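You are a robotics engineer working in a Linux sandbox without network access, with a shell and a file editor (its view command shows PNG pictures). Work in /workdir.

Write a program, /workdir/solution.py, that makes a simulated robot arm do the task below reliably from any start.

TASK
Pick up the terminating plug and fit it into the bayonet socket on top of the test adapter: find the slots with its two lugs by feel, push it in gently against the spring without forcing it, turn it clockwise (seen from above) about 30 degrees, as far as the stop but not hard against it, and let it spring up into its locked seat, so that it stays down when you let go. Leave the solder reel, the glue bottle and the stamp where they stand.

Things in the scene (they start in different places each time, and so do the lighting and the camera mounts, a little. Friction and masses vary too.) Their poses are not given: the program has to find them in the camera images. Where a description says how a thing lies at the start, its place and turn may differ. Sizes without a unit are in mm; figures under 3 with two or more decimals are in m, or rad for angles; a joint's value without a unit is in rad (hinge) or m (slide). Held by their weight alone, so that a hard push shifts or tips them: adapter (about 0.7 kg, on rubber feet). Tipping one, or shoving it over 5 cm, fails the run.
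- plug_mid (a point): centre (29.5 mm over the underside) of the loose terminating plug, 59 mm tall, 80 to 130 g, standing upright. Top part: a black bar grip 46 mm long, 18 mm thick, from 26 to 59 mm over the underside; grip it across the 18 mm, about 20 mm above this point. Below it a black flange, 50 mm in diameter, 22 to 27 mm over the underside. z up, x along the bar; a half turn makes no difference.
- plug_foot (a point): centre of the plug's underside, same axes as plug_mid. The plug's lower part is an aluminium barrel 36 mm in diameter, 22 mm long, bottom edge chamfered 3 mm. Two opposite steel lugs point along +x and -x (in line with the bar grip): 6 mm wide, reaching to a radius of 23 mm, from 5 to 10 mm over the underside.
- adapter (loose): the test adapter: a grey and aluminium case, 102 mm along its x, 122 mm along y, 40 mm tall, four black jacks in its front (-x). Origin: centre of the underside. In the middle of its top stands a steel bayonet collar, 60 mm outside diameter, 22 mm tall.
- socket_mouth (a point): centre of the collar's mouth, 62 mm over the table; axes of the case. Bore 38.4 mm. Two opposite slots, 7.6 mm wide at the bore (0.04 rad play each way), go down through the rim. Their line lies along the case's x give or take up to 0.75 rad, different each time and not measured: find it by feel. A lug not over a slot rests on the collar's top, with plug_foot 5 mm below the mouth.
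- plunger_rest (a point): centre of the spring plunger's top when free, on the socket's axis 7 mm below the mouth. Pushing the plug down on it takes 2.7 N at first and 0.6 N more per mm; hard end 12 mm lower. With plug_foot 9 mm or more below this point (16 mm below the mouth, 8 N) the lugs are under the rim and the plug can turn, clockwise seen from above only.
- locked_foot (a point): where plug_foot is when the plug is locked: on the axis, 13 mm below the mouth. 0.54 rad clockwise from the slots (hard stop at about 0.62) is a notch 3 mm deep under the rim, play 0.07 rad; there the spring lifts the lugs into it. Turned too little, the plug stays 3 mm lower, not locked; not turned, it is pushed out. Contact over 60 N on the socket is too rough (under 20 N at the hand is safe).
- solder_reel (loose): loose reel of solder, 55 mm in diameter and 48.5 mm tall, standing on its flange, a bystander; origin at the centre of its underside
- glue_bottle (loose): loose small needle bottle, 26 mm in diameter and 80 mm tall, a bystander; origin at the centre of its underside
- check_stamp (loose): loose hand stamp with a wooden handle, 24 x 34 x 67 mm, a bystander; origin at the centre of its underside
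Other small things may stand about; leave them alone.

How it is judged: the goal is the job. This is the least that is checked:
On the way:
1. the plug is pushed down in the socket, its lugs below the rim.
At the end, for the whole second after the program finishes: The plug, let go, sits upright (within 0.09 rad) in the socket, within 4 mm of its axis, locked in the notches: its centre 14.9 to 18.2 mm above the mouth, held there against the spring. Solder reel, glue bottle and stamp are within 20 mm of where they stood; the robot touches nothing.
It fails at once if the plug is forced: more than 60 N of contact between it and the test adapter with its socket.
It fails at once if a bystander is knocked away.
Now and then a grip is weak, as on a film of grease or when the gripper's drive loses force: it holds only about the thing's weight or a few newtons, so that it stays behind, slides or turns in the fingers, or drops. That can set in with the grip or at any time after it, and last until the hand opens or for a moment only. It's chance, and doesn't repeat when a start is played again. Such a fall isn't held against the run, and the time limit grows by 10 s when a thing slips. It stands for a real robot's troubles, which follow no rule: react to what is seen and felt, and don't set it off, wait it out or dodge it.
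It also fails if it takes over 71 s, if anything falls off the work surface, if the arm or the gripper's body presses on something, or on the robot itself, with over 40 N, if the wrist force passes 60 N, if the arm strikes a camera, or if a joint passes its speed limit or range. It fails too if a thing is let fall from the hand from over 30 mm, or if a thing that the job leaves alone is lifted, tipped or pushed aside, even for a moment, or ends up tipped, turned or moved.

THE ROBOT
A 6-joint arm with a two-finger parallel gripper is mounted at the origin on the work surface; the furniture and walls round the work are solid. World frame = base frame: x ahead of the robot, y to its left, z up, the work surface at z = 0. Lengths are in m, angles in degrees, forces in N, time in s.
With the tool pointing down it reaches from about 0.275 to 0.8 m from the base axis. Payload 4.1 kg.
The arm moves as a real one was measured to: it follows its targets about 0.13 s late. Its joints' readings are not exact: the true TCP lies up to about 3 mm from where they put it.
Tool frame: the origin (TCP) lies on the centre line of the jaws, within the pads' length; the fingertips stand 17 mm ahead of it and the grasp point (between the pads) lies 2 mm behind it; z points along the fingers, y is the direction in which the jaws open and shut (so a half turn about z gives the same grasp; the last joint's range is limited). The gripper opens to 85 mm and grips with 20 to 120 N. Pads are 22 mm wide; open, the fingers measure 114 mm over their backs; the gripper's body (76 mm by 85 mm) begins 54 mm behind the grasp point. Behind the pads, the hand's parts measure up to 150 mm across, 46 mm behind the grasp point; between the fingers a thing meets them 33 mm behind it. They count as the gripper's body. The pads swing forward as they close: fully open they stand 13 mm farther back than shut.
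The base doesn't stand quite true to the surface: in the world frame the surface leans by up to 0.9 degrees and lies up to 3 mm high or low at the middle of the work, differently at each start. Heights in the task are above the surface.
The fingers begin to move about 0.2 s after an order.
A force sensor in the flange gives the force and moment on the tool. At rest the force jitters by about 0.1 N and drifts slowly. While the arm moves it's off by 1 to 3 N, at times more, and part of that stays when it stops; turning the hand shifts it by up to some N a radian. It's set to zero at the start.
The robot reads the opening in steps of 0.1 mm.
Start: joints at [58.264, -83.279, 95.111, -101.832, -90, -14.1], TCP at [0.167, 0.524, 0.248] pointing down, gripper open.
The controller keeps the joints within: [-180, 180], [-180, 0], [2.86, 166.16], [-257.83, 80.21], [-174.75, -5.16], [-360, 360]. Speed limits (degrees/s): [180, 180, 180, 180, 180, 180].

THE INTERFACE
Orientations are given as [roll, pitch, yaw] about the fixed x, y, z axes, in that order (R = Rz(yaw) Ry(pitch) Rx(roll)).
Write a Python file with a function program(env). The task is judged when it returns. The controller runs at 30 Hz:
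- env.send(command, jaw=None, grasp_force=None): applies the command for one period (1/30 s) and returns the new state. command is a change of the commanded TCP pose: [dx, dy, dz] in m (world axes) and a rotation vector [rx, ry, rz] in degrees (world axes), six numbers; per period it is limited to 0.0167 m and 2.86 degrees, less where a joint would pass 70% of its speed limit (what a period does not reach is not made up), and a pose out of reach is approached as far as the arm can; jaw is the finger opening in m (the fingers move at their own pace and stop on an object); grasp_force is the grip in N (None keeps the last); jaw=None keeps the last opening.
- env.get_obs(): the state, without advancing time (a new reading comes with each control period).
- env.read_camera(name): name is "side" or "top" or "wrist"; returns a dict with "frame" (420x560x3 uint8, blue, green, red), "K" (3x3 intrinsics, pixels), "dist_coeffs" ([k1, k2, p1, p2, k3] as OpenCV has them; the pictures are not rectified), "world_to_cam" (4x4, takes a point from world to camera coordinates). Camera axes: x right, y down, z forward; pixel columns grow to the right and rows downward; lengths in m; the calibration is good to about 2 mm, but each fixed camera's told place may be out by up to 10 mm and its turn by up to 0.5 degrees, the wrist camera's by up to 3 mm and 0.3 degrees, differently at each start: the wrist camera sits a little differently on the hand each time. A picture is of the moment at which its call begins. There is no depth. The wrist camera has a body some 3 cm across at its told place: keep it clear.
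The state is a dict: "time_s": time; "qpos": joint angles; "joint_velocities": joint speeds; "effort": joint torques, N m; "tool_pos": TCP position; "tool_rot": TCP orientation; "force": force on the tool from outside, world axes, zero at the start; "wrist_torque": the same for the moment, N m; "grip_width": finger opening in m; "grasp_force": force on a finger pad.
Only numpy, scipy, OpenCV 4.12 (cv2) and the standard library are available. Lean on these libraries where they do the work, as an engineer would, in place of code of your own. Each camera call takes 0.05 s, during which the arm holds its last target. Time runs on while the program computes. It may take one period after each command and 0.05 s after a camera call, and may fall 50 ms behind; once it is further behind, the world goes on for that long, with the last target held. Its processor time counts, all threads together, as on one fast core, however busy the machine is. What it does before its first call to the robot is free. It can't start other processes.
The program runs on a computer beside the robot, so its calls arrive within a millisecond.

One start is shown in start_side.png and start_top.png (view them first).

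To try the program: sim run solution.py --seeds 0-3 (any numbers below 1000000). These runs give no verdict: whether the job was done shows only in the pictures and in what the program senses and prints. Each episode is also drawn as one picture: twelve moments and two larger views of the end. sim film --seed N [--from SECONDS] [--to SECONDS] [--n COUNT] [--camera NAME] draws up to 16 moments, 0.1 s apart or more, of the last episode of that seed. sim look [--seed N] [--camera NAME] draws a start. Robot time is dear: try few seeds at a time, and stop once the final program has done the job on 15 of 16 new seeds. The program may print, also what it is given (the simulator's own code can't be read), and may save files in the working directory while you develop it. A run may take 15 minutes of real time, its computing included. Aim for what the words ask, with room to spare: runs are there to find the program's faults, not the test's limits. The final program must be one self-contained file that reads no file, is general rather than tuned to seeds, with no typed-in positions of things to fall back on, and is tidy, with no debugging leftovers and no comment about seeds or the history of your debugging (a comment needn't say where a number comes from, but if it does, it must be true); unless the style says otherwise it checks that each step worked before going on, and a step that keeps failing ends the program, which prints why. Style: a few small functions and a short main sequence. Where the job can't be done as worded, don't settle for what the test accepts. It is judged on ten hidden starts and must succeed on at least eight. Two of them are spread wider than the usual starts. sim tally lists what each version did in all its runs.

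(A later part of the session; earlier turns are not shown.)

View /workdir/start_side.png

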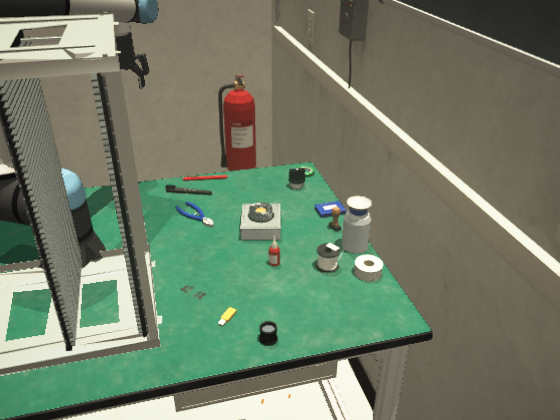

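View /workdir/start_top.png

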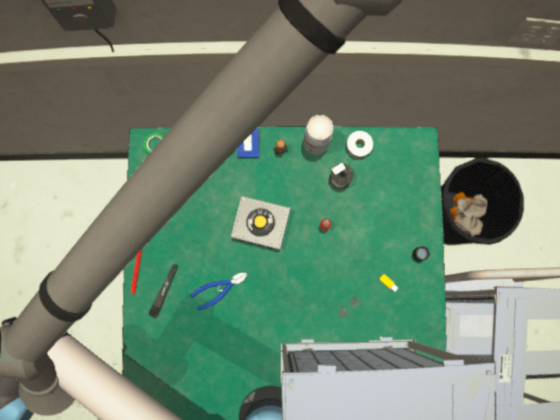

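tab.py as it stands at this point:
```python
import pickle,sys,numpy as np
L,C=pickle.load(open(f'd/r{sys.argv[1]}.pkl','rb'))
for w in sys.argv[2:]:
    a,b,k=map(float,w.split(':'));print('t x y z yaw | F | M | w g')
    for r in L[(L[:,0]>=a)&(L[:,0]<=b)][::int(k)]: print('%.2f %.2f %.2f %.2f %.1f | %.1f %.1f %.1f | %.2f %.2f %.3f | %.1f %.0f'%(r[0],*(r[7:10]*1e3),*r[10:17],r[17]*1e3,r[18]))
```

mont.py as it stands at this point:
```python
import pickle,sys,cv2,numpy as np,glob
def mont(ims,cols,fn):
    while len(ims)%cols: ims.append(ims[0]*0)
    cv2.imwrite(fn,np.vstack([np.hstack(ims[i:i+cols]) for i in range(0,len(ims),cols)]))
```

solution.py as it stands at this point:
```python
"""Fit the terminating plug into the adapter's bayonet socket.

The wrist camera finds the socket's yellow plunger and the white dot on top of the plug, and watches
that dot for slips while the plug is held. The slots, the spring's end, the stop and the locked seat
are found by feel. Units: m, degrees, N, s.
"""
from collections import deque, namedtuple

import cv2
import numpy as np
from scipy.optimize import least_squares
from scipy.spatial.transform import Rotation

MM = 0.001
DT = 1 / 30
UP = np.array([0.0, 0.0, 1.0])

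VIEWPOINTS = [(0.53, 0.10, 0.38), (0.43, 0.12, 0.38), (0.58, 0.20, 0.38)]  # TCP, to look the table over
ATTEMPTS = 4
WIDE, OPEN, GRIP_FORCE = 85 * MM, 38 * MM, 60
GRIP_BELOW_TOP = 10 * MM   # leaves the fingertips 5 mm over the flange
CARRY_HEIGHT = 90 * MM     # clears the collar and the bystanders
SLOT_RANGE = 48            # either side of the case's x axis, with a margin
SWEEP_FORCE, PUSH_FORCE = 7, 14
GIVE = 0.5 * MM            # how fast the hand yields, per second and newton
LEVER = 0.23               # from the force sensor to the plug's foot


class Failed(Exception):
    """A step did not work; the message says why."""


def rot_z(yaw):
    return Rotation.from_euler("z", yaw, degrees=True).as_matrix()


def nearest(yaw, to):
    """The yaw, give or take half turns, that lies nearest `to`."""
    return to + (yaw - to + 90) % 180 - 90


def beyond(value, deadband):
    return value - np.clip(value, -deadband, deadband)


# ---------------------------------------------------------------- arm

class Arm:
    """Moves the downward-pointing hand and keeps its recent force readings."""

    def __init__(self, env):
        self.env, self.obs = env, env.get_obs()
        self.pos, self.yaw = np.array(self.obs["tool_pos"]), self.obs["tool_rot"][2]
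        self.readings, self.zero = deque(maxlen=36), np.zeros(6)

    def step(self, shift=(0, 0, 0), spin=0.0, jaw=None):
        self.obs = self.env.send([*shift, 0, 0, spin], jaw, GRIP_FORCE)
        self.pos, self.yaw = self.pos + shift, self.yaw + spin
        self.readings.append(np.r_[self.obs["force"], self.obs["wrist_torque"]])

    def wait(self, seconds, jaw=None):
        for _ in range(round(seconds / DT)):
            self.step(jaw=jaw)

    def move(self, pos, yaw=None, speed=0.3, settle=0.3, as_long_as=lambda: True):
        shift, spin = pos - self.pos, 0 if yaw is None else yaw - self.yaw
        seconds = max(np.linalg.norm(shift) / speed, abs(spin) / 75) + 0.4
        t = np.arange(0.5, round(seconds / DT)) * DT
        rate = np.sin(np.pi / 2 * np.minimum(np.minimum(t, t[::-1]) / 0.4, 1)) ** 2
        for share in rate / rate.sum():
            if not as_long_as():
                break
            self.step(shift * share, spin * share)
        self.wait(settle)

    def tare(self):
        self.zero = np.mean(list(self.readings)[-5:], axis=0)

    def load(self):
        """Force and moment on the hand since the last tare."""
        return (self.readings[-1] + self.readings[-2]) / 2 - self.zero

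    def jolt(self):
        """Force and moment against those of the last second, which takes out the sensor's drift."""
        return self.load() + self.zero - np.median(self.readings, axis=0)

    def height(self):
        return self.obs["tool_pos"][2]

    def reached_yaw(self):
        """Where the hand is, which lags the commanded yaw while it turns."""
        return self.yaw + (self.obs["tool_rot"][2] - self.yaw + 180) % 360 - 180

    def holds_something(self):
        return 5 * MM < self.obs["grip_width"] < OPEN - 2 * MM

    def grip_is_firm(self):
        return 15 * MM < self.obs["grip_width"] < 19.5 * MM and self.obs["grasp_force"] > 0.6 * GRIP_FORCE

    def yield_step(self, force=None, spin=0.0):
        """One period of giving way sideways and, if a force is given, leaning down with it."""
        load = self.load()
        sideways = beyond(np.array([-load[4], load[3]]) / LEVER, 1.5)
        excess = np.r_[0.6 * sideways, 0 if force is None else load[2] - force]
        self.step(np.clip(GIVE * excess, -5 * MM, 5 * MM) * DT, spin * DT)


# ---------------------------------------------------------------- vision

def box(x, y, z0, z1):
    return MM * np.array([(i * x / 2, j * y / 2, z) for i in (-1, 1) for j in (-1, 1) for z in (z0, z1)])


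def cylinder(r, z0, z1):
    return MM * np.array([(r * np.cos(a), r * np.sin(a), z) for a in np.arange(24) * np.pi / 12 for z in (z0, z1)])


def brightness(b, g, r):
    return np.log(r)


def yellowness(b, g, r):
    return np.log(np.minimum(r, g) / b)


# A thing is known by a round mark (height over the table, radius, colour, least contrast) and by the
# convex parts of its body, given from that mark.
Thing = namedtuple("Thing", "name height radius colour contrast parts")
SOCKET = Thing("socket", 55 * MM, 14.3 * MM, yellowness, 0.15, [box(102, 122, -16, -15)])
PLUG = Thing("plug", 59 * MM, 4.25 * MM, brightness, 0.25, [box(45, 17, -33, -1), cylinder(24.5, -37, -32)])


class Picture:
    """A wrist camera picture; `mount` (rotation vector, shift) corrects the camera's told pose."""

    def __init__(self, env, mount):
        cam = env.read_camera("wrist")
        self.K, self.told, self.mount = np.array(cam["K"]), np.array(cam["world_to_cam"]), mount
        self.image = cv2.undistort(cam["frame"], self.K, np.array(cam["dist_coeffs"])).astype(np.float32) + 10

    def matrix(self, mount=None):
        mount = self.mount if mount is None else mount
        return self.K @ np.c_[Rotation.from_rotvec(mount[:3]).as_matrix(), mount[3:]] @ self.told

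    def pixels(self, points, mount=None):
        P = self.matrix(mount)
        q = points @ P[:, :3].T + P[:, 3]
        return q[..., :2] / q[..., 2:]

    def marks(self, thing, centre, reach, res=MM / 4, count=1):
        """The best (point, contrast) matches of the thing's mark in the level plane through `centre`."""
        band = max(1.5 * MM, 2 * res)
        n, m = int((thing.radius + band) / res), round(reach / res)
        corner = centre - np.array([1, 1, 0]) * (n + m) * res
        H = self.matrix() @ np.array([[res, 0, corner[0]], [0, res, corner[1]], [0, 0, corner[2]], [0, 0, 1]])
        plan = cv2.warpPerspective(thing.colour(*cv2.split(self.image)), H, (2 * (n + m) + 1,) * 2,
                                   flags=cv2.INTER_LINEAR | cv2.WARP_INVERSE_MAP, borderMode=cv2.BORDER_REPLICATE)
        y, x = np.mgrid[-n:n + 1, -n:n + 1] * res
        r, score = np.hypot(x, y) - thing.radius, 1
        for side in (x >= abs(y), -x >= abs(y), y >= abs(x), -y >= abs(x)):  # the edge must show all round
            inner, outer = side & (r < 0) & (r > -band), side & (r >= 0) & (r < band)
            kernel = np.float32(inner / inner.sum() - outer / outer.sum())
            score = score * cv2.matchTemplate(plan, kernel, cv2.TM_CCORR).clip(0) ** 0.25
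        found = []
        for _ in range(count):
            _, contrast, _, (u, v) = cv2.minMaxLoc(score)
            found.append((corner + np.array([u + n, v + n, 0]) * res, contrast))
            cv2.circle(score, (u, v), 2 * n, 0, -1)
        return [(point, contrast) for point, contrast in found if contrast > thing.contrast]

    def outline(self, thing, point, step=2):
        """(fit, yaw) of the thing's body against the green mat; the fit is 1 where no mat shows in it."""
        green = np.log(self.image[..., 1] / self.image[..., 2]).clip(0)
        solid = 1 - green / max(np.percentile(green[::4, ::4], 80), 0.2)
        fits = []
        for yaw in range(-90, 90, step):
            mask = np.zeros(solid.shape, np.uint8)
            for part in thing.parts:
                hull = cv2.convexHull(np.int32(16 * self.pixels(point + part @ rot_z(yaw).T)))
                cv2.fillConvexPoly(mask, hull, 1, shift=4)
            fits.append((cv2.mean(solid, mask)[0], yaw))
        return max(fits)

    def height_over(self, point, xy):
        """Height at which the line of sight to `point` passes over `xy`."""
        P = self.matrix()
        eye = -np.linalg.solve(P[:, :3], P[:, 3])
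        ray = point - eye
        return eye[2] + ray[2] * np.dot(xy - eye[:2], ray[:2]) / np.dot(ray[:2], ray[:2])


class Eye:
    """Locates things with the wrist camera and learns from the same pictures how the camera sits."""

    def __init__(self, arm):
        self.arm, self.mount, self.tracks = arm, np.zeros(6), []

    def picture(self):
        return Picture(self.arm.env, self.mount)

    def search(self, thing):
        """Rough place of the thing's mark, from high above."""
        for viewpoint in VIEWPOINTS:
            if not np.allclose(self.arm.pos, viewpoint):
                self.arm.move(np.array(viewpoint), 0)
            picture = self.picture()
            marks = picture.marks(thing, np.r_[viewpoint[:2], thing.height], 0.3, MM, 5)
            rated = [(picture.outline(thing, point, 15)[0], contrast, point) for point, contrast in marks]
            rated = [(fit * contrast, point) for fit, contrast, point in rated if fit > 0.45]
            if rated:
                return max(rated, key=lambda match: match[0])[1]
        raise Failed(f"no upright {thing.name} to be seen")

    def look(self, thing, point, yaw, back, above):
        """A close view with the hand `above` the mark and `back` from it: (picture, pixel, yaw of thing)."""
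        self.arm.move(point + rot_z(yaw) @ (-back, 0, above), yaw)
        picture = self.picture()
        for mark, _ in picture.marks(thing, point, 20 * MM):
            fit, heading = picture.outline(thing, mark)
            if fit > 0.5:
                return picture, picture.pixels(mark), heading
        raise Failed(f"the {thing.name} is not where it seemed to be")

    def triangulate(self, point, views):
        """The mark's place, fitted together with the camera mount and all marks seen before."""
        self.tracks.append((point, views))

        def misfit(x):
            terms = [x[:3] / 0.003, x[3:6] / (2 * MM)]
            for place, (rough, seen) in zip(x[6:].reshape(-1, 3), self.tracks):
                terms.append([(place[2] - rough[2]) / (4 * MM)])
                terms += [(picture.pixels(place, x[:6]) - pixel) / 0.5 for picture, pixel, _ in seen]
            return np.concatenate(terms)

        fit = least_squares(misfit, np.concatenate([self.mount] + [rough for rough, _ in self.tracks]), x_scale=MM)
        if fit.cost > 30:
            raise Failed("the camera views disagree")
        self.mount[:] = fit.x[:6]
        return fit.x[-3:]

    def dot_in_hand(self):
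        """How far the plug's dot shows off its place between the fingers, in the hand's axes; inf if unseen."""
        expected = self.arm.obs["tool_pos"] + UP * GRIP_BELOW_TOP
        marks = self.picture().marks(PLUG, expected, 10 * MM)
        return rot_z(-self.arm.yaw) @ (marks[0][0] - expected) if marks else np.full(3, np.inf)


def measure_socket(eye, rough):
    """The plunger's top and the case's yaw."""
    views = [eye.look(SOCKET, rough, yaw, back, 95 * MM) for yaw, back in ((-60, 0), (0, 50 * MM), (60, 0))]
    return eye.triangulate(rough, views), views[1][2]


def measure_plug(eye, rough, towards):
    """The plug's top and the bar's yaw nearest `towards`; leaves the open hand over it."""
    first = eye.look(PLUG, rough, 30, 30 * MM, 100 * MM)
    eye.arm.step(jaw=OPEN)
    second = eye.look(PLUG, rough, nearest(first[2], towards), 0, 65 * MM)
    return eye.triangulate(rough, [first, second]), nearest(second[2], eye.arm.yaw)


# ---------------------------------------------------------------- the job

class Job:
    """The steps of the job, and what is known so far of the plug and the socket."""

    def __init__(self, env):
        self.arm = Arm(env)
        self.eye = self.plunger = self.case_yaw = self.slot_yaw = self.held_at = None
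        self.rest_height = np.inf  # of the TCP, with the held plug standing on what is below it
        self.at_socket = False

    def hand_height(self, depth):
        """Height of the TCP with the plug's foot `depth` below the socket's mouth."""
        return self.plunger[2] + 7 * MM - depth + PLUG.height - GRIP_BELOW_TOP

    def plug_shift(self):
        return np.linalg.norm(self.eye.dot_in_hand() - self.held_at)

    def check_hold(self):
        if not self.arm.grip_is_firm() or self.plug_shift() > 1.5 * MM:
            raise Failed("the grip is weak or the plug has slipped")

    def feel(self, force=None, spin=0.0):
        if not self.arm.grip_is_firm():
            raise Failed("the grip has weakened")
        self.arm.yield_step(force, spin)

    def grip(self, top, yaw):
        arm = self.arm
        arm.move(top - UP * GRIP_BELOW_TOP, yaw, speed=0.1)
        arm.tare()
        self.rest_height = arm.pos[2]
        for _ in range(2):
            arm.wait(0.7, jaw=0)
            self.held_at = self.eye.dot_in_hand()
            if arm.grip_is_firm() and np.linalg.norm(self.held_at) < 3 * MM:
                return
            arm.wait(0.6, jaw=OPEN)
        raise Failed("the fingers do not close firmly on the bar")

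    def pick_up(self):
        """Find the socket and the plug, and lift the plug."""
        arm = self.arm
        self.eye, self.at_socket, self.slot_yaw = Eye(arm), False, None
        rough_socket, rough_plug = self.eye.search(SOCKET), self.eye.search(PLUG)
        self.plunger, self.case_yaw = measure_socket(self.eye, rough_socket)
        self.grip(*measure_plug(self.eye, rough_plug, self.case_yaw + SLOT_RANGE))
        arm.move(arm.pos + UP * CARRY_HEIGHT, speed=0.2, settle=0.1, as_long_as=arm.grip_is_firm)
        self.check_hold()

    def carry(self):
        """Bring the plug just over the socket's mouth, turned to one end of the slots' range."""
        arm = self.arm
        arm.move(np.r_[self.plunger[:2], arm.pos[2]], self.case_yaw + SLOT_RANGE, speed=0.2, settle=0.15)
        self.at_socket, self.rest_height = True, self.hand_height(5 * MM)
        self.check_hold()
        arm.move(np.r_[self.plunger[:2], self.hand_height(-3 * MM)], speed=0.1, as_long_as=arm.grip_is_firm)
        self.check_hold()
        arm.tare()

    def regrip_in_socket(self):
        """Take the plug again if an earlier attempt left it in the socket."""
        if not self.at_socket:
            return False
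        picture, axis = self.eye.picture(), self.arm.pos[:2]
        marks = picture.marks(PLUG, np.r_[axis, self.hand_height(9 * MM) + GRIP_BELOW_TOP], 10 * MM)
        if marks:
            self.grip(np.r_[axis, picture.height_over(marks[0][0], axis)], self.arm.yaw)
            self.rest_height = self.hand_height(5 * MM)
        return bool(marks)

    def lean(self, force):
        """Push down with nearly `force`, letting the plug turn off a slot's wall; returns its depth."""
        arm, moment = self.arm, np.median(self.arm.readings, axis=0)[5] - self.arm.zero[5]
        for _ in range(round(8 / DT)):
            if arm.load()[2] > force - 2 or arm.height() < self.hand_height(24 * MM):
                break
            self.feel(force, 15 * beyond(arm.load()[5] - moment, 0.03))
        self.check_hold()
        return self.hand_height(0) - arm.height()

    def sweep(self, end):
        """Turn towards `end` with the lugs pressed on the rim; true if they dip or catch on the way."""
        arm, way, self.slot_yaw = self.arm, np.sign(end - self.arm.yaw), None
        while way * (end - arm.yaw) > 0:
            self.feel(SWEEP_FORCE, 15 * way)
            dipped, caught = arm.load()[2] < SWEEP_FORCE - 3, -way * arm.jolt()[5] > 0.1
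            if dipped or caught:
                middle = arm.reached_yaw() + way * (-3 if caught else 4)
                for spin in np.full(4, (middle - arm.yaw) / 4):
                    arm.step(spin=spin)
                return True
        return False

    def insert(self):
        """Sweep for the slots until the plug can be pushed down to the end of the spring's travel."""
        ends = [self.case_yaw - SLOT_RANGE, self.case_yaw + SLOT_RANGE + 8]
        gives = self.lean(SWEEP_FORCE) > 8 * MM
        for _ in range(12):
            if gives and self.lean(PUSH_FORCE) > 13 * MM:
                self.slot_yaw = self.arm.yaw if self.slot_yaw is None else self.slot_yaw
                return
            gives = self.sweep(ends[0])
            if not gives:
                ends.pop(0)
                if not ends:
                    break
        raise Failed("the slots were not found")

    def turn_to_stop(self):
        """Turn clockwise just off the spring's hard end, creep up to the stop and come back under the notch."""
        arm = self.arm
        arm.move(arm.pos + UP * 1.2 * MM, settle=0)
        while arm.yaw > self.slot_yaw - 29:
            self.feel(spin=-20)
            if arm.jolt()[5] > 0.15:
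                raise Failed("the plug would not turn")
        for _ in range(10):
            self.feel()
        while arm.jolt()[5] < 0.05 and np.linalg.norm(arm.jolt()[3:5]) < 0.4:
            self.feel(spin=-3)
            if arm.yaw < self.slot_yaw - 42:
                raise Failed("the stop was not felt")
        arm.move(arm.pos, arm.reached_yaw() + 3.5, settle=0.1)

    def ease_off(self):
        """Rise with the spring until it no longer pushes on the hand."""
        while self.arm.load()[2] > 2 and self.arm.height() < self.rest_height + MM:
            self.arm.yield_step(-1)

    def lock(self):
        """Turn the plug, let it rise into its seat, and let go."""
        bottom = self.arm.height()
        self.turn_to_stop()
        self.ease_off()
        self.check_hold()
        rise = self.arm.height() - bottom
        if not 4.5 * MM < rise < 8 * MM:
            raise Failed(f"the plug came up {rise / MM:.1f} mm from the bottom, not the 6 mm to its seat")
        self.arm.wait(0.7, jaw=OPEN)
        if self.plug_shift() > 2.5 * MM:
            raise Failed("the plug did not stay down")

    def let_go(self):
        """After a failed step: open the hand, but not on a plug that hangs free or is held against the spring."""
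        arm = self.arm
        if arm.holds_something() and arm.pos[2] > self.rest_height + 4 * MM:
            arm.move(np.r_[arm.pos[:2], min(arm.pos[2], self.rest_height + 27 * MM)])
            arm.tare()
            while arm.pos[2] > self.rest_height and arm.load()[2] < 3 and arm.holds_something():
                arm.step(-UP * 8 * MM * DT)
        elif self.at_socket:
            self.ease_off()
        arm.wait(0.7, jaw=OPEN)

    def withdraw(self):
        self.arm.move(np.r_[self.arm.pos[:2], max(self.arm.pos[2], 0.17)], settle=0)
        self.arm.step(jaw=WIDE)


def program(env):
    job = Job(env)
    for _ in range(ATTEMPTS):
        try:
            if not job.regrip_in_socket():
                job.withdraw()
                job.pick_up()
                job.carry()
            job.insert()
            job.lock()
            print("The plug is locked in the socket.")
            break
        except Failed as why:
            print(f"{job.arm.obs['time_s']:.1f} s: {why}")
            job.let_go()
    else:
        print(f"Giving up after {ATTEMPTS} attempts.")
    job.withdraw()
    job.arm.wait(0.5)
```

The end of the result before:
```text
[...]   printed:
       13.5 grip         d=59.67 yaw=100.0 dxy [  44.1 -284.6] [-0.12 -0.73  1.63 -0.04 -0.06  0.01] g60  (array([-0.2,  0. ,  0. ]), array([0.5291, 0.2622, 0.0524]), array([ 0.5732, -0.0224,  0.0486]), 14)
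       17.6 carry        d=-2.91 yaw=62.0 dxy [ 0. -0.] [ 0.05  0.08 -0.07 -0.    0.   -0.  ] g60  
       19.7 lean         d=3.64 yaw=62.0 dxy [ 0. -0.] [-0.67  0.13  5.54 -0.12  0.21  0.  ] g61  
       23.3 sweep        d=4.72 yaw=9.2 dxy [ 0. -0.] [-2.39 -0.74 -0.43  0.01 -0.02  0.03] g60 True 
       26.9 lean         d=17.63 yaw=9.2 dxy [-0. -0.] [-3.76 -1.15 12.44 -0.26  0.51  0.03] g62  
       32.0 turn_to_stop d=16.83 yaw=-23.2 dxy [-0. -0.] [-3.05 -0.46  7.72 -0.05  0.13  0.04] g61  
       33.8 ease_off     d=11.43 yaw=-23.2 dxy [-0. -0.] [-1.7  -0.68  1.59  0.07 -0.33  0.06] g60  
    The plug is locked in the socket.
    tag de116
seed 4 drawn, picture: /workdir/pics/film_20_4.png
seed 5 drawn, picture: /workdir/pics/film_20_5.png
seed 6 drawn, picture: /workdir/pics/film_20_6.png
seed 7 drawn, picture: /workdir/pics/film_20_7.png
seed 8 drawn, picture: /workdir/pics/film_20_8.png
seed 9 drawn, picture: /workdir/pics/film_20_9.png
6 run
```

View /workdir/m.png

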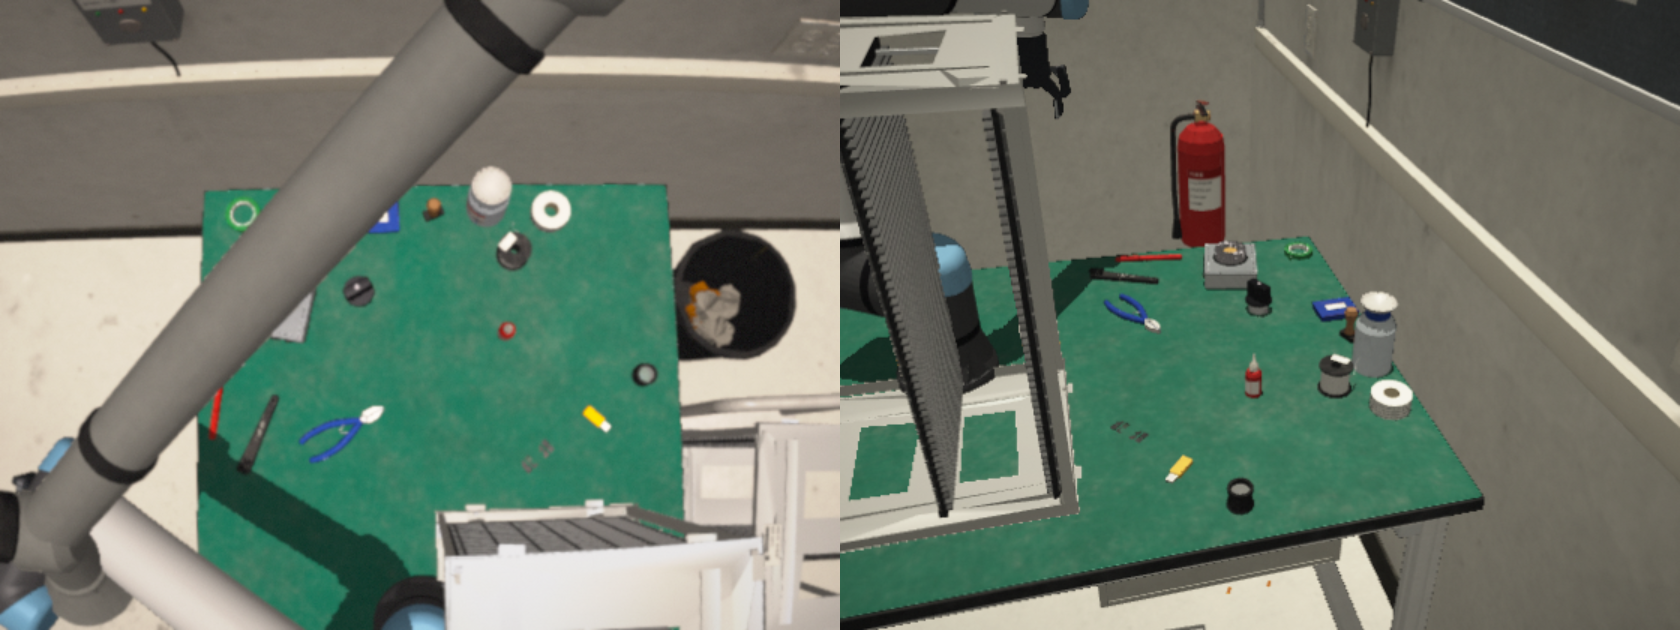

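```bash
cd /workdir; python3 tab.py afe21 13.5:15.2:2 15.2:18.8:12
cat > inj.py <<'E'

_state={'on':None,'done':False}
def _trig(name,delay):
    f=getattr(Job,name)
    def g(self,*a):
        if _state['on'] is None:_state['on']=self.arm.obs['time_s']+delay
        return f(self,*a)
    setattr(Job,name,g)
_trig(WHERE,DELAY)
_send=Rec.send
def _s(s,c,jaw=None,grasp_force=None):
    on=_state['on'] is not None and not _state['done'] and s.e.get_obs()['time_s']>_state['on']
    if on and jaw: _state['done']=True;on=False
    if on and DROP: jaw=0.03 if s.e.get_obs()['time_s']<_state['on']+.45 else 0
    o=_send(s,c,jaw,grasp_force)
    if on and not DROP: o=dict(o,grasp_force=5)
    return o
Rec.send=_s
E
i=0; for m in "'sweep',1.0,False 2" "'turn_to_stop',1.2,False 7" "'carry',0.6,True 8" "'carry',1.7,True 5"; do set -- $m; i=$((i+1)); (cat solution.py trace.py log.py; echo "WHERE,DELAY,DROP=$1"; cat inj.py) > inj$i.py; echo "== $m"; sim run inj$i.py --seeds $2; done
```

```text
t x y z yaw | F | M | w g
13.52 656.59 176.88 48.54 -44.0 | 2.8 5.1 2.5 | 0.13 -0.10 -0.056 | 17.0 60
13.63 656.59 176.89 48.54 -44.0 | 2.9 5.2 2.6 | 0.14 -0.10 -0.063 | 17.0 60
13.70 656.49 176.87 48.61 -44.0 | 2.3 5.5 -0.8 | 0.16 -0.07 -0.074 | 17.0 60
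13.77 656.29 176.88 49.46 -44.0 | 1.7 4.7 -2.2 | 0.15 -0.07 -0.059 | 17.0 60
13.83 656.21 176.86 52.45 -44.0 | 3.2 5.2 -1.9 | 0.15 -0.09 -0.062 | 17.0 60
13.90 656.18 176.86 58.25 -44.0 | 3.0 5.6 -2.7 | 0.15 -0.08 -0.077 | 17.0 60
13.97 656.23 176.85 66.98 -44.0 | 2.3 5.3 -2.2 | 0.08 -0.10 -0.055 | 17.0 60
14.03 656.34 176.87 78.01 -44.0 | 2.2 5.3 -1.6 | 0.13 -0.08 -0.052 | 17.6 30
14.10 656.61 176.90 89.65 -44.0 | 3.5 6.5 -0.5 | 0.14 -0.08 -0.061 | 17.9 11
14.17 656.85 176.94 96.51 -44.0 | 3.7 4.8 -0.6 | 0.14 -0.10 -0.055 | 16.9 64
14.23 656.66 176.92 98.73 -44.0 | 2.5 5.4 -0.9 | 0.16 -0.08 -0.055 | 16.9 64
14.30 656.59 176.91 98.82 -44.0 | 2.4 5.3 -1.8 | 0.15 -0.08 -0.063 | 16.9 64
14.37 656.59 176.91 96.79 -44.0 | 2.9 4.8 0.2 | 0.16 -0.08 -0.056 | 16.9 64
14.43 656.61 176.91 91.88 -44.0 | 3.4 3.9 0.8 | 0.15 -0.09 -0.051 | 16.9 64
14.50 656.48 176.90 85.29 -44.0 | 2.3 3.9 0.7 | 0.16 -0.05 -0.071 | 16.9 64
14.57 656.30 176.87 79.84 -44.0 | 2.5 4.2 -0.7 | 0.13 -0.06 -0.049 | 16.9 64
14.63 656.26 176.86 76.86 -44.0 | 2.6 5.5 -0.6 | 0.16 -0.07 -0.063 | 16.9 64
14.70 656.27 176.88 75.66 -44.0 | 2.2 5.0 -1.3 | 0.14 -0.08 -0.052 | 16.9 64
14.77 656.33 176.88 75.33 -44.0 | 2.9 4.5 -1.1 | 0.13 -0.08 -0.068 | 16.9 64
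14.83 656.37 176.88 75.24 -44.0 | 2.6 4.6 -0.5 | 0.13 -0.08 -0.060 | 16.9 64
14.90 656.38 176.88 75.21 -44.0 | 2.7 4.6 -0.8 | 0.15 -0.07 -0.047 | 16.9 64
14.97 656.39 176.89 75.18 -44.0 | 2.6 4.7 -0.6 | 0.14 -0.08 -0.053 | 16.9 64
15.03 656.41 176.89 74.94 -44.0 | 2.6 4.7 -0.7 | 0.13 -0.08 -0.058 | 16.9 64
15.10 656.40 176.88 74.50 -44.0 | 2.7 4.1 -0.9 | 0.12 -0.08 -0.056 | 16.9 64
15.17 656.39 176.89 73.99 -44.0 | 2.8 4.2 -1.0 | 0.12 -0.08 -0.049 | 16.9 64
t x y z yaw | F | M | w g
15.20 656.39 176.89 73.72 -44.0 | 3.0 4.0 -0.7 | 0.13 -0.07 -0.045 | 16.9 64
15.60 656.39 176.88 70.54 -44.0 | 2.5 4.9 -0.1 | 0.14 -0.08 -0.060 | 16.9 64
16.00 656.38 176.89 67.33 -44.0 | 2.2 4.5 -1.1 | 0.16 -0.07 -0.059 | 16.9 64
16.40 656.38 176.89 64.13 -44.0 | 2.2 4.4 -0.2 | 0.14 -0.04 -0.054 | 16.9 64
16.80 656.38 176.89 60.93 -44.0 | 2.8 4.5 -0.6 | 0.14 -0.08 -0.058 | 16.9 64
17.20 656.38 176.88 57.74 -44.0 | 2.1 4.7 -0.3 | 0.13 -0.06 -0.060 | 16.9 64
17.60 656.38 176.89 54.53 -44.0 | 3.2 4.8 -0.5 | 0.16 -0.07 -0.071 | 16.9 64
18.00 656.61 176.90 51.82 -44.0 | 0.4 4.9 8.5 | 0.04 0.66 -0.065 | 16.9 66
18.40 656.46 176.90 50.82 -44.0 | 2.9 4.2 0.2 | 0.14 -0.09 -0.055 | 38.0 0
18.80 656.39 176.88 51.05 -44.0 | 3.0 4.2 -0.3 | 0.14 -0.10 -0.066 | 38.0 0
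== 'sweep',1.0,False 2
seed 2: ran (37.3 s)
  peaks (forces smoothed over 0.04 s; joint_speed as a share of its limit): {'wrist_N': 13.93, 'joint_speed': 0.51}
  printed:
       13.0 grip         d=58.48 yaw=-38.0 dxy [ -7.6 211.5] [-0.25 -0.33  1.87  0.06 -0.06 -0.  ] g60  (array([0. , 0.4, 0. ]), array([0.4772, 0.0123, 0.053 ]), array([0.4696, 0.2238, 0.0503]), -14)
       16.7 carry        d=-2.93 yaw=34.0 dxy [0. 0.] [ 0.19 -0.03  0.06  0.   -0.   -0.  ] g59  
       18.8 lean         d=3.52 yaw=34.0 dxy [0. 0.] [-0.98  0.12  5.37  0.06  0.18  0.01] g60  
    19.8 s: the grip has weakened
       19.8 ease_off     d=3.64 yaw=19.0 dxy [0. 0.] [-1.    0.61  7.05  0.35 -0.02  0.01] g5  
       20.5 let_go       d=4.07 yaw=19.0 dxy [0. 0.] [-0.75 -0.3   0.13  0.01 -0.   -0.01] g0  
       22.0 grip         d=3.02 yaw=19.0 dxy [0. 0.] [-0.06  0.16  2.17  0.03  0.09  0.01] g61  (array([0.2, 0.5, 0. ]), array([0.4772, 0.0123, 0.053 ]), array([0.4772, 0.0123, 0.1058]), -14)
       22.2 lean         d=3.11 yaw=19.0 dxy [0. 0.] [-0.98  0.36  5.29  0.07  0.28  0.01] g62  
       23.6 sweep        d=4.01 yaw=-1.3 dxy [0. 0.] [ 0.22 -0.84 -0.16 -0.03 -0.   -0.  ] g61 True 
       27.2 lean         d=17.09 yaw=-1.3 dxy [-0.1  0. ] [-2.28 -0.38 12.81  0.33  0.55 -0.  ] g63  
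       32.6 turn_to_stop d=16.16 yaw=-34.3 dxy [-0.1  0. ] [-1.53 -0.35  8.69  0.13 -0.1  -0.02] g62  
       34.0 ease_off     d=11.03 yaw=-34.3 dxy [-0.1  0. ] [ 0.44 -1.15  1.5  -0.01 -0.33  0.  ] g62  
    The plug is locked in the socket.
    tag 9ae5b
seed 2 drawn, picture: /workdir/pics/film_21_2.png
1 run
== 'turn_to_stop',1.2,False 7
seed 7: ran (39.98 s)
  peaks (forces smoothed over 0.04 s; joint_speed as a share of its limit): {'wrist_N': 14.57, 'joint_speed': 0.44}
  printed:
       12.6 grip         d=61.34 yaw=-20.0 dxy [  45.3 -118.2] [-0.16 -0.07  2.44  0.09 -0.07 -0.  ] g60  (array([0., 0., 0.]), array([0.4471, 0.1521, 0.0553]), array([0.4924, 0.0339, 0.0498]), 12)
       16.3 carry        d=-2.93 yaw=60.0 dxy [ 0. -0.] [-0.07  0.08 -0.26 -0.    0.   -0.  ] g60  
       18.2 lean         d=3.03 yaw=60.0 dxy [ 0. -0.] [-0.78 -0.91  5.24  0.    0.22  0.01] g60  
       21.7 sweep        d=4.02 yaw=8.2 dxy [0. 0.] [ 0.72 -2.16  0.16 -0.07 -0.   -0.02] g60 True 
       25.3 lean         d=17.15 yaw=8.2 dxy [-0.  0.] [-1.37 -2.02 12.37  0.07  0.44 -0.01] g61  
    26.6 s: the grip has weakened
       27.3 ease_off     d=13.80 yaw=-7.8 dxy [-0.  0.] [ 1.91 -2.19  1.47  0.06 -0.57 -0.04] g5  
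       28.0 let_go       d=13.71 yaw=-7.8 dxy [-0.  0.] [-0.04 -2.45  0.12 -0.07  0.01 -0.03] g0  
       29.4 grip         d=13.85 yaw=-7.8 dxy [-0.  0.] [-0.36 -0.11  2.24  0.01  0.24 -0.  ] g61  (array([ 0., -0.,  0.]), array([0.4471, 0.1521, 0.0553]), array([0.4471, 0.1521, 0.0974]), 12)
       29.8 lean         d=14.03 yaw=-7.8 dxy [-0.  0.] [-1.52  0.13  5.27  0.02  0.38  0.01] g62  
       31.1 lean         d=17.20 yaw=-7.8 dxy [-0.1  0. ] [-2.12  0.24 12.67  0.09  0.58  0.01] g63  
       35.1 turn_to_stop d=16.32 yaw=-23.4 dxy [-0.1  0. ] [ 0.06 -0.98  8.58  0.06 -0.05 -0.03] g62  
       36.7 ease_off     d=10.99 yaw=-23.4 dxy [-0.1  0. ] [ 0.84 -0.62  1.2   0.04 -0.34 -0.01] g61  
    The plug is locked in the socket.
    tag 94d5d
seed 7 drawn, picture: /workdir/pics/film_22_7.png
1 run
== 'carry',0.6,True 8
seed 8: ran (49.83 s)
  peaks (forces smoothed over 0.04 s; joint_speed as a share of its limit): {'wrist_N': 3.54, 'joint_speed': 0.44}
  printed:
       12.6 grip         d=61.57 yaw=52.0 dxy [ 23.9 229.8] [-0.03  0.01  1.95  0.05 -0.05 -0.  ] g60  (array([0. , 0.4, 0. ]), array([ 0.4511, -0.0478,  0.0547]), array([0.475, 0.182, 0.049]), -4)
    15.4 s: the grip is weak or the plug has slipped
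       15.4 ease_off     d=-28.27 yaw=44.0 dxy [-0. -0.] [-0.62  1.54 -0.99 -0.02 -0.02 -0.02] g0  
       16.1 let_go       d=-28.28 yaw=44.0 dxy [-0. -0.] [-0.28  1.15 -1.28  0.   -0.02 -0.02] g0  
    25.5 s: the plug is not where it seemed to be
       26.2 let_go       d=-49.00 yaw=30.0 dxy [-224.1  423.8] [-0.96  1.06 -0.57  0.   -0.01 -0.01] g0  
    36.1 s: the plug is not where it seemed to be
       36.9 let_go       d=-49.00 yaw=30.0 dxy [-224.1  423.8] [-0.74  1.8  -0.44 -0.   -0.01 -0.03] g0  
    46.8 s: the plug is not where it seemed to be
       47.6 let_go       d=-49.00 yaw=30.0 dxy [-224.1  423.8] [-0.13  1.9  -0.22 -0.   -0.01 -0.03] g0  
    Giving up after 4 attempts.
    tag 107da
seed 8 drawn, picture: /workdir/pics/film_23_8.png
1 run
== 'carry',1.7,True 5
seed 5: ran (39.65 s)
  peaks (forces smoothed over 0.04 s; joint_speed as a share of its limit): {'wrist_N': 16.03, 'joint_speed': 0.45}
  printed:
       14.2 grip         d=62.51 yaw=-20.0 dxy [  42.4 -200.2] [-0.5  -0.82  1.77 -0.01 -0.02  0.04] g60  (array([ 0.1, -0.2,  0. ]), array([0.5143, 0.1561, 0.0535]), array([ 0.5567, -0.0441,  0.0469]), -16)
    17.5 s: the grip is weak or the plug has slipped
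       21.6 let_go       d=5.18 yaw=32.0 dxy [0. 0.] [ 0.12 -0.41  0.12  0.04  0.07  0.09] g0  
       23.1 grip         d=4.81 yaw=32.0 dxy [0. 0.] [-0.68  0.99  1.24  0.3   0.17 -0.07] g61  (array([ 0.2, -0.1,  0. ]), array([0.5143, 0.1561, 0.0535]), array([0.5143, 0.1561, 0.1047]), -16)
       26.2 lean         d=10.16 yaw=31.5 dxy [-0.2  0. ] [-1.33  1.37  5.    0.35  0.39 -0.03] g62  
       28.3 lean         d=16.89 yaw=31.5 dxy [-0.6  0.1] [-3.1   1.11 12.43  0.35  0.91 -0.03] g63  
       34.6 turn_to_stop d=16.07 yaw=-4.5 dxy [-0.6  0.1] [ 0.92 -0.11  7.66  0.17 -0.07 -0.07] g62  
       36.4 ease_off     d=10.84 yaw=-4.5 dxy [-0.6  0.1] [ 2.21 -0.29  1.75  0.06 -0.37 -0.09] g62  
    The plug is locked in the socket.
    tag ca1d5
seed 5 drawn, picture: /workdir/pics/film_24_5.png
1 run
```

```bash
cd /workdir; sim film --seed 8 --from 13.8 --to 15.3 --n 12; python3 -c "
from mont import *
L,C=pickle.load(open('d/r107da.pkl','rb'));print([round(c['obs']['time_s'],1) for c in C])
mont([C[i]['frame'] for i in (7,8,9,10,13,14)],3,'m.png')"
```

View /workdir/m.png

View /workdir/pics/film_23_8.png

```text
picture: /workdir/pics/part_0_8.png
[3.1, 3.1, 4.8, 6.4, 8.0, 9.4, 10.4, 12.7, 13.7, 16.1, 18.3, 18.4, 20.1, 21.6, 23.2, 25.5, 29.0, 29.0, 30.8, 32.3, 33.9, 36.2, 39.6, 39.7, 41.4, 43.0, 44.5, 46.9]
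```

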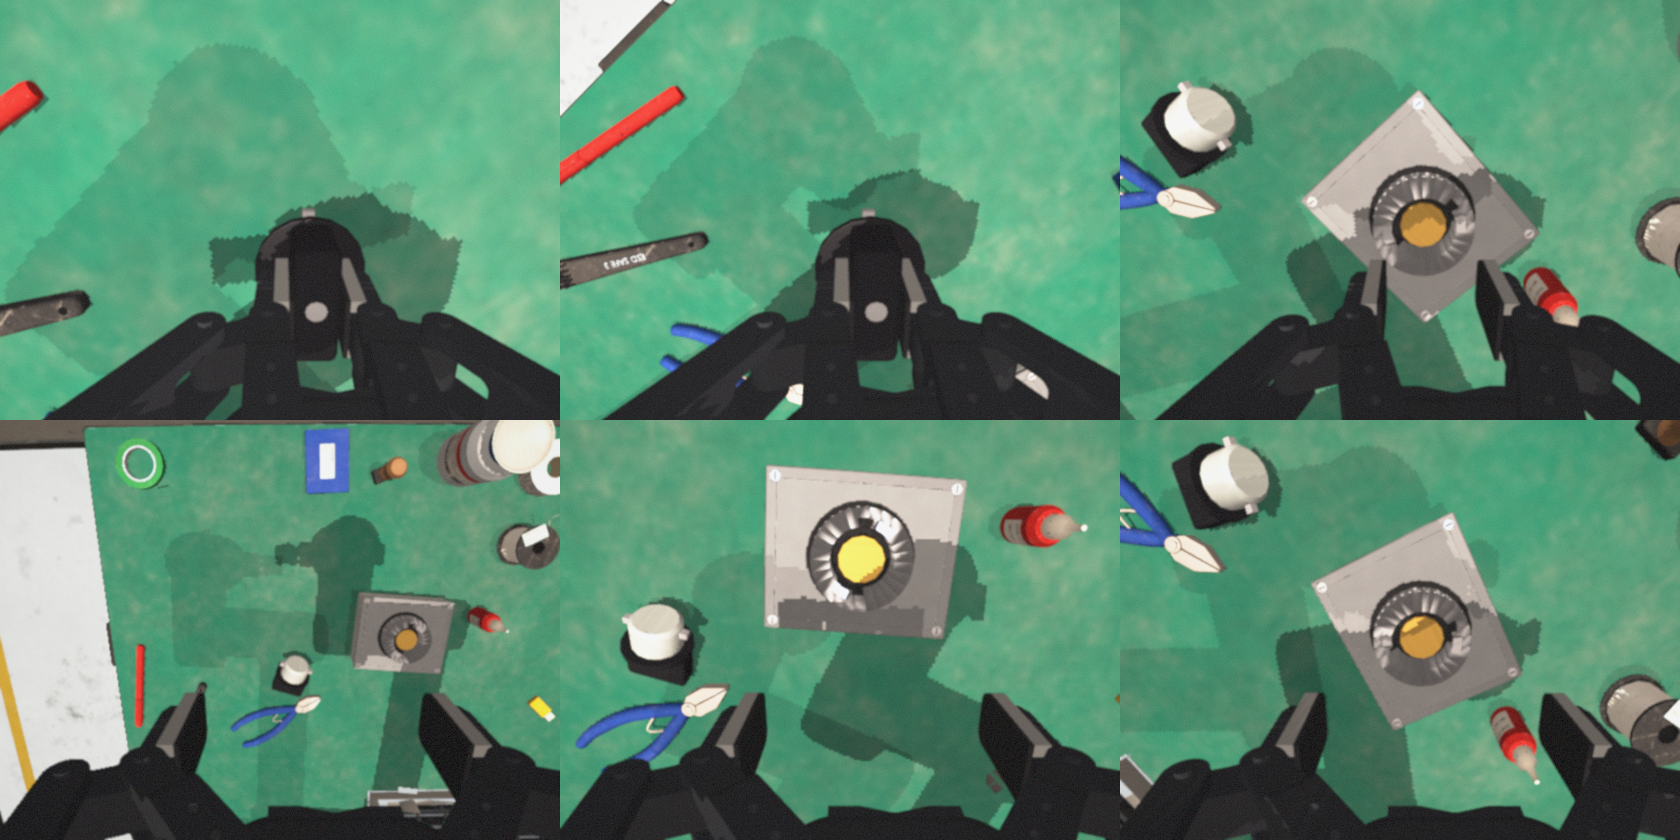

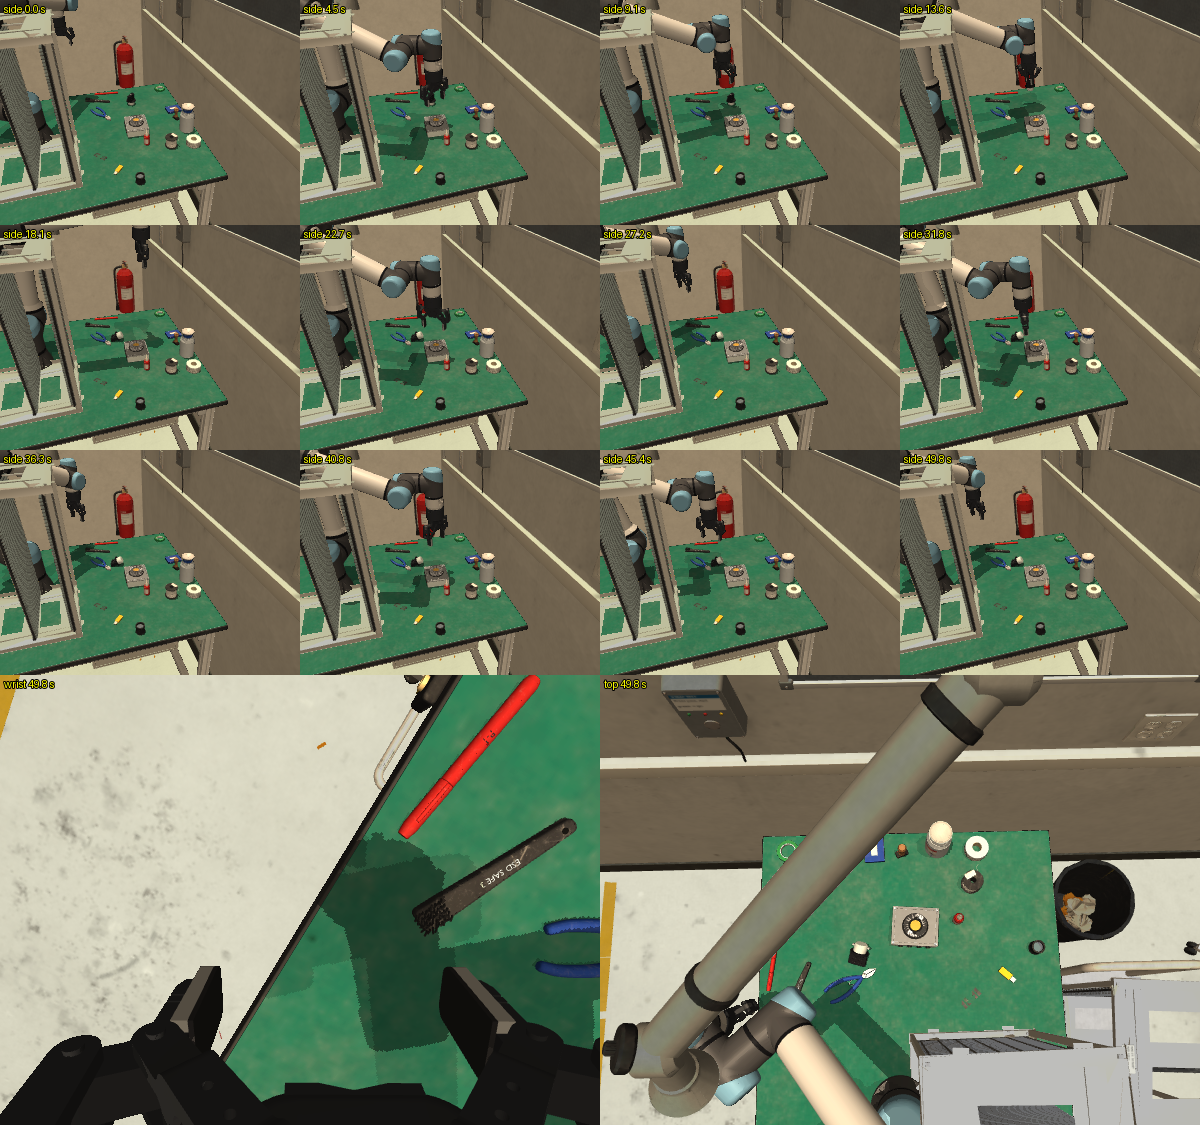

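```bash
cd /workdir; python3 - <<'E'
s=open('solution.py').read()
def rep(a,b):
    global s
    assert s.count(a)==1,a
    s=s.replace(a,b)
rep('''"""(fit, yaw) of the thing's body against the green mat; the fit is 1 where no mat shows in it."""''','''"""Best (fit, yaw) of the thing's body: the fit is 1 with no green mat in it and only mat around it."""''')
rep('''            fits.append((cv2.mean(solid, mask)[0], yaw))
''','''            around = cv2.dilate(mask, np.ones((21, 21))) - mask
            fits.append((cv2.mean(solid, mask)[0] - 0.7 * cv2.mean(solid, around)[0], yaw))
''')
open('solution.py','w').write(s)
E
cat > t2.py <<'E'
from solution import *
import pickle,glob,time
np.set_printoptions(precision=3,suppress=True)
class E:
    def __init__(s,c):s.c=c
    def read_camera(s,n):return s.c
for f in sorted(glob.glob('d/r*.pkl')+glob.glob('d/s*.pkl')):
    o=pickle.load(open(f,'rb'))
    C=o[1] if f[2]=='r' else [o[3]]
    for c in [C[0]]+([C[10]] if '107da' in f else []):
        p=Picture(E(c),np.zeros(6));print(f,end=' ')
        for th in (SOCKET,PLUG):
            print(th.name,[(round(p.outline(th,q,15)[0],2),round(k,2)) for q,k in p.marks(th._replace(contrast=th.contrast*.8),np.array([.53,.1,th.height]),.3,MM,5)],end=' ')
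        print()
    if f[2]=='r':
        out=[];t=time.time()
        for c in C[1:7]:
            if c['obs']['tool_pos'][2]>.3 or c['obs']['tool_pos'][2]<.09: continue
            p=Picture(E(c),np.zeros(6));th=SOCKET if len(out)<3 else PLUG
            q,k=p.marks(th,np.r_[c['obs']['tool_pos'][:2],th.height],.06,MM/2)[0];fit,y=p.outline(th,q);out.append((round(k,2),round(fit,2),y))
        print('    ',out,round(time.time()-t,2))
E
python3 t2.py
```

```text
d/r107da.pkl socket [(0.77, 0.33), (-0.04, 0.18), (0.04, 0.14)] plug [(0.86, 0.53), (0.3, 0.27), (-0.12, 0.21), (-0.0, 0.21), (0.29, 0.2)] 
d/r107da.pkl socket [(0.77, 0.33), (-0.04, 0.18), (0.22, 0.14)] plug [(0.3, 0.26), (-0.0, 0.22)] 
     [(0.43, 0.93, -4), (0.51, 0.94, -4), (0.46, 0.9, -4), (0.79, 0.87, 48), (0.88, 0.83, 48)] 0.22
d/r3c91d.pkl socket [(0.85, 0.27), (0.07, 0.13)] plug [(0.53, 0.5), (0.3, 0.22), (0.13, 0.22), (0.47, 0.21), (0.12, 0.21)] 
     [(0.35, 0.85, -2), (0.33, 0.82, -2), (0.32, 0.82, -2), (0.81, 0.7, 78), (0.78, 0.68, 78)] 0.23
d/r94d5d.pkl socket [(0.83, 0.3), (-0.01, 0.17), (0.05, 0.14)] plug [(0.78, 0.44), (0.32, 0.24), (0.14, 0.22), (0.21, 0.22), (0.12, 0.22)] 
     [(0.36, 0.87, 12), (0.44, 0.86, 12), (0.37, 0.82, 12), (0.69, 0.85, -20), (0.71, 0.8, -20)] 0.22
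d/r94fd1.pkl socket [(0.79, 0.29), (-0.04, 0.18), (0.04, 0.15), (0.18, 0.13)] plug [(0.86, 0.54), (0.41, 0.27), (0.36, 0.25), (0.16, 0.25), (0.25, 0.25)] 
     [(0.39, 0.88, 8), (0.44, 0.91, 8), (0.38, 0.9, 8), (0.83, 0.86, -22), (0.79, 0.86, -24)] 0.22
d/r9ae5b.pkl socket [(0.85, 0.32), (-0.01, 0.16), (0.04, 0.15), (0.22, 0.12)] plug [(0.85, 0.51), (0.12, 0.26), (0.11, 0.26), (0.14, 0.26), (0.35, 0.24)] 
     [(0.45, 0.85, -14), (0.49, 0.87, -16), (0.46, 0.85, -14), (0.86, 0.91, -40), (0.85, 0.9, -36)] 0.22
d/rafe21.pkl socket [(0.79, 0.3), (-0.02, 0.16), (0.04, 0.15), (0.17, 0.13)] plug [(0.78, 0.64), (0.08, 0.22), (0.38, 0.22), (-0.01, 0.21), (0.13, 0.21)] 
     [(0.36, 0.89, -10), (0.44, 0.9, -10), (0.37, 0.89, -10), (0.83, 0.7, -48), (0.77, 0.65, -44)] 0.23
d/rca1d5.pkl socket [(0.85, 0.35), (0.07, 0.16), (0.07, 0.15)] plug [(0.86, 0.52), (0.38, 0.24), (-0.04, 0.21), (0.4, 0.21), (0.32, 0.2)] 
     [(0.48, 0.85, -16), (0.52, 0.85, -16), (0.48, 0.83, -16), (0.75, 0.93, -20), (0.8, 0.95, -18)] 0.23
d/rd1ce8.pkl socket [(0.9, 0.34), (-0.03, 0.17), (0.0, 0.15), (0.16, 0.15), (0.19, 0.13)] plug [(0.68, 0.47), (0.31, 0.28), (0.15, 0.24), (0.08, 0.23), (0.12, 0.23)] 
     [(0.34, 0.91, -12), (0.36, 0.97, -12), (0.35, 0.89, -12), (0.66, 0.7, -62), (0.72, 0.71, -60)] 0.23
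d/rdd58a.pkl socket [(0.85, 0.32), (-0.01, 0.17), (0.04, 0.14), (0.22, 0.12)] plug [(0.85, 0.5), (0.34, 0.29), (0.11, 0.25), (0.16, 0.25), (0.12, 0.25)] 
     [(0.46, 0.85, -14), (0.5, 0.87, -16), (0.47, 0.85, -14), (0.87, 0.92, -38), (0.87, 0.9, -36)] 0.22
d/rde116.pkl socket [(0.8, 0.3), (-0.06, 0.17), (0.09, 0.13), (0.18, 0.12)] plug [(0.71, 0.56), (0.34, 0.26)] 
     [(0.3, 0.86, 14), (0.34, 0.91, 14), (0.35, 0.87, 14), (0.75, 0.79, -76), (0.75, 0.67, -80)] 0.23
d/rf5e1c.pkl socket [(0.74, 0.35), (0.0, 0.2), (0.08, 0.14), (0.07, 0.14)] plug [(0.82, 0.57), (0.3, 0.22), (0.01, 0.21), (0.11, 0.21), (0.13, 0.21)] 
     [(0.4, 0.87, -6), (0.46, 0.87, -6), (0.42, 0.85, -6), (0.83, 0.8, 58), (0.85, 0.79, 54)] 0.22
d/s2211148.pkl socket [(0.9, 0.35), (0.06, 0.14), (0.17, 0.13)] plug [(0.76, 0.47), (0.36, 0.27), (0.3, 0.23), (0.1, 0.23), (0.13, 0.22)] 
d/s2211149.pkl socket [(0.86, 0.35), (0.04, 0.14)] plug [(0.88, 0.52), (0.46, 0.26), (0.34, 0.25), (0.26, 0.25), (0.13, 0.23)] 
d/s2211150.pkl socket [(0.84, 0.31), (0.03, 0.13)] plug [(0.56, 0.56), (0.03, 0.24), (0.29, 0.22), (0.1, 0.22), (0.36, 0.21)]
```

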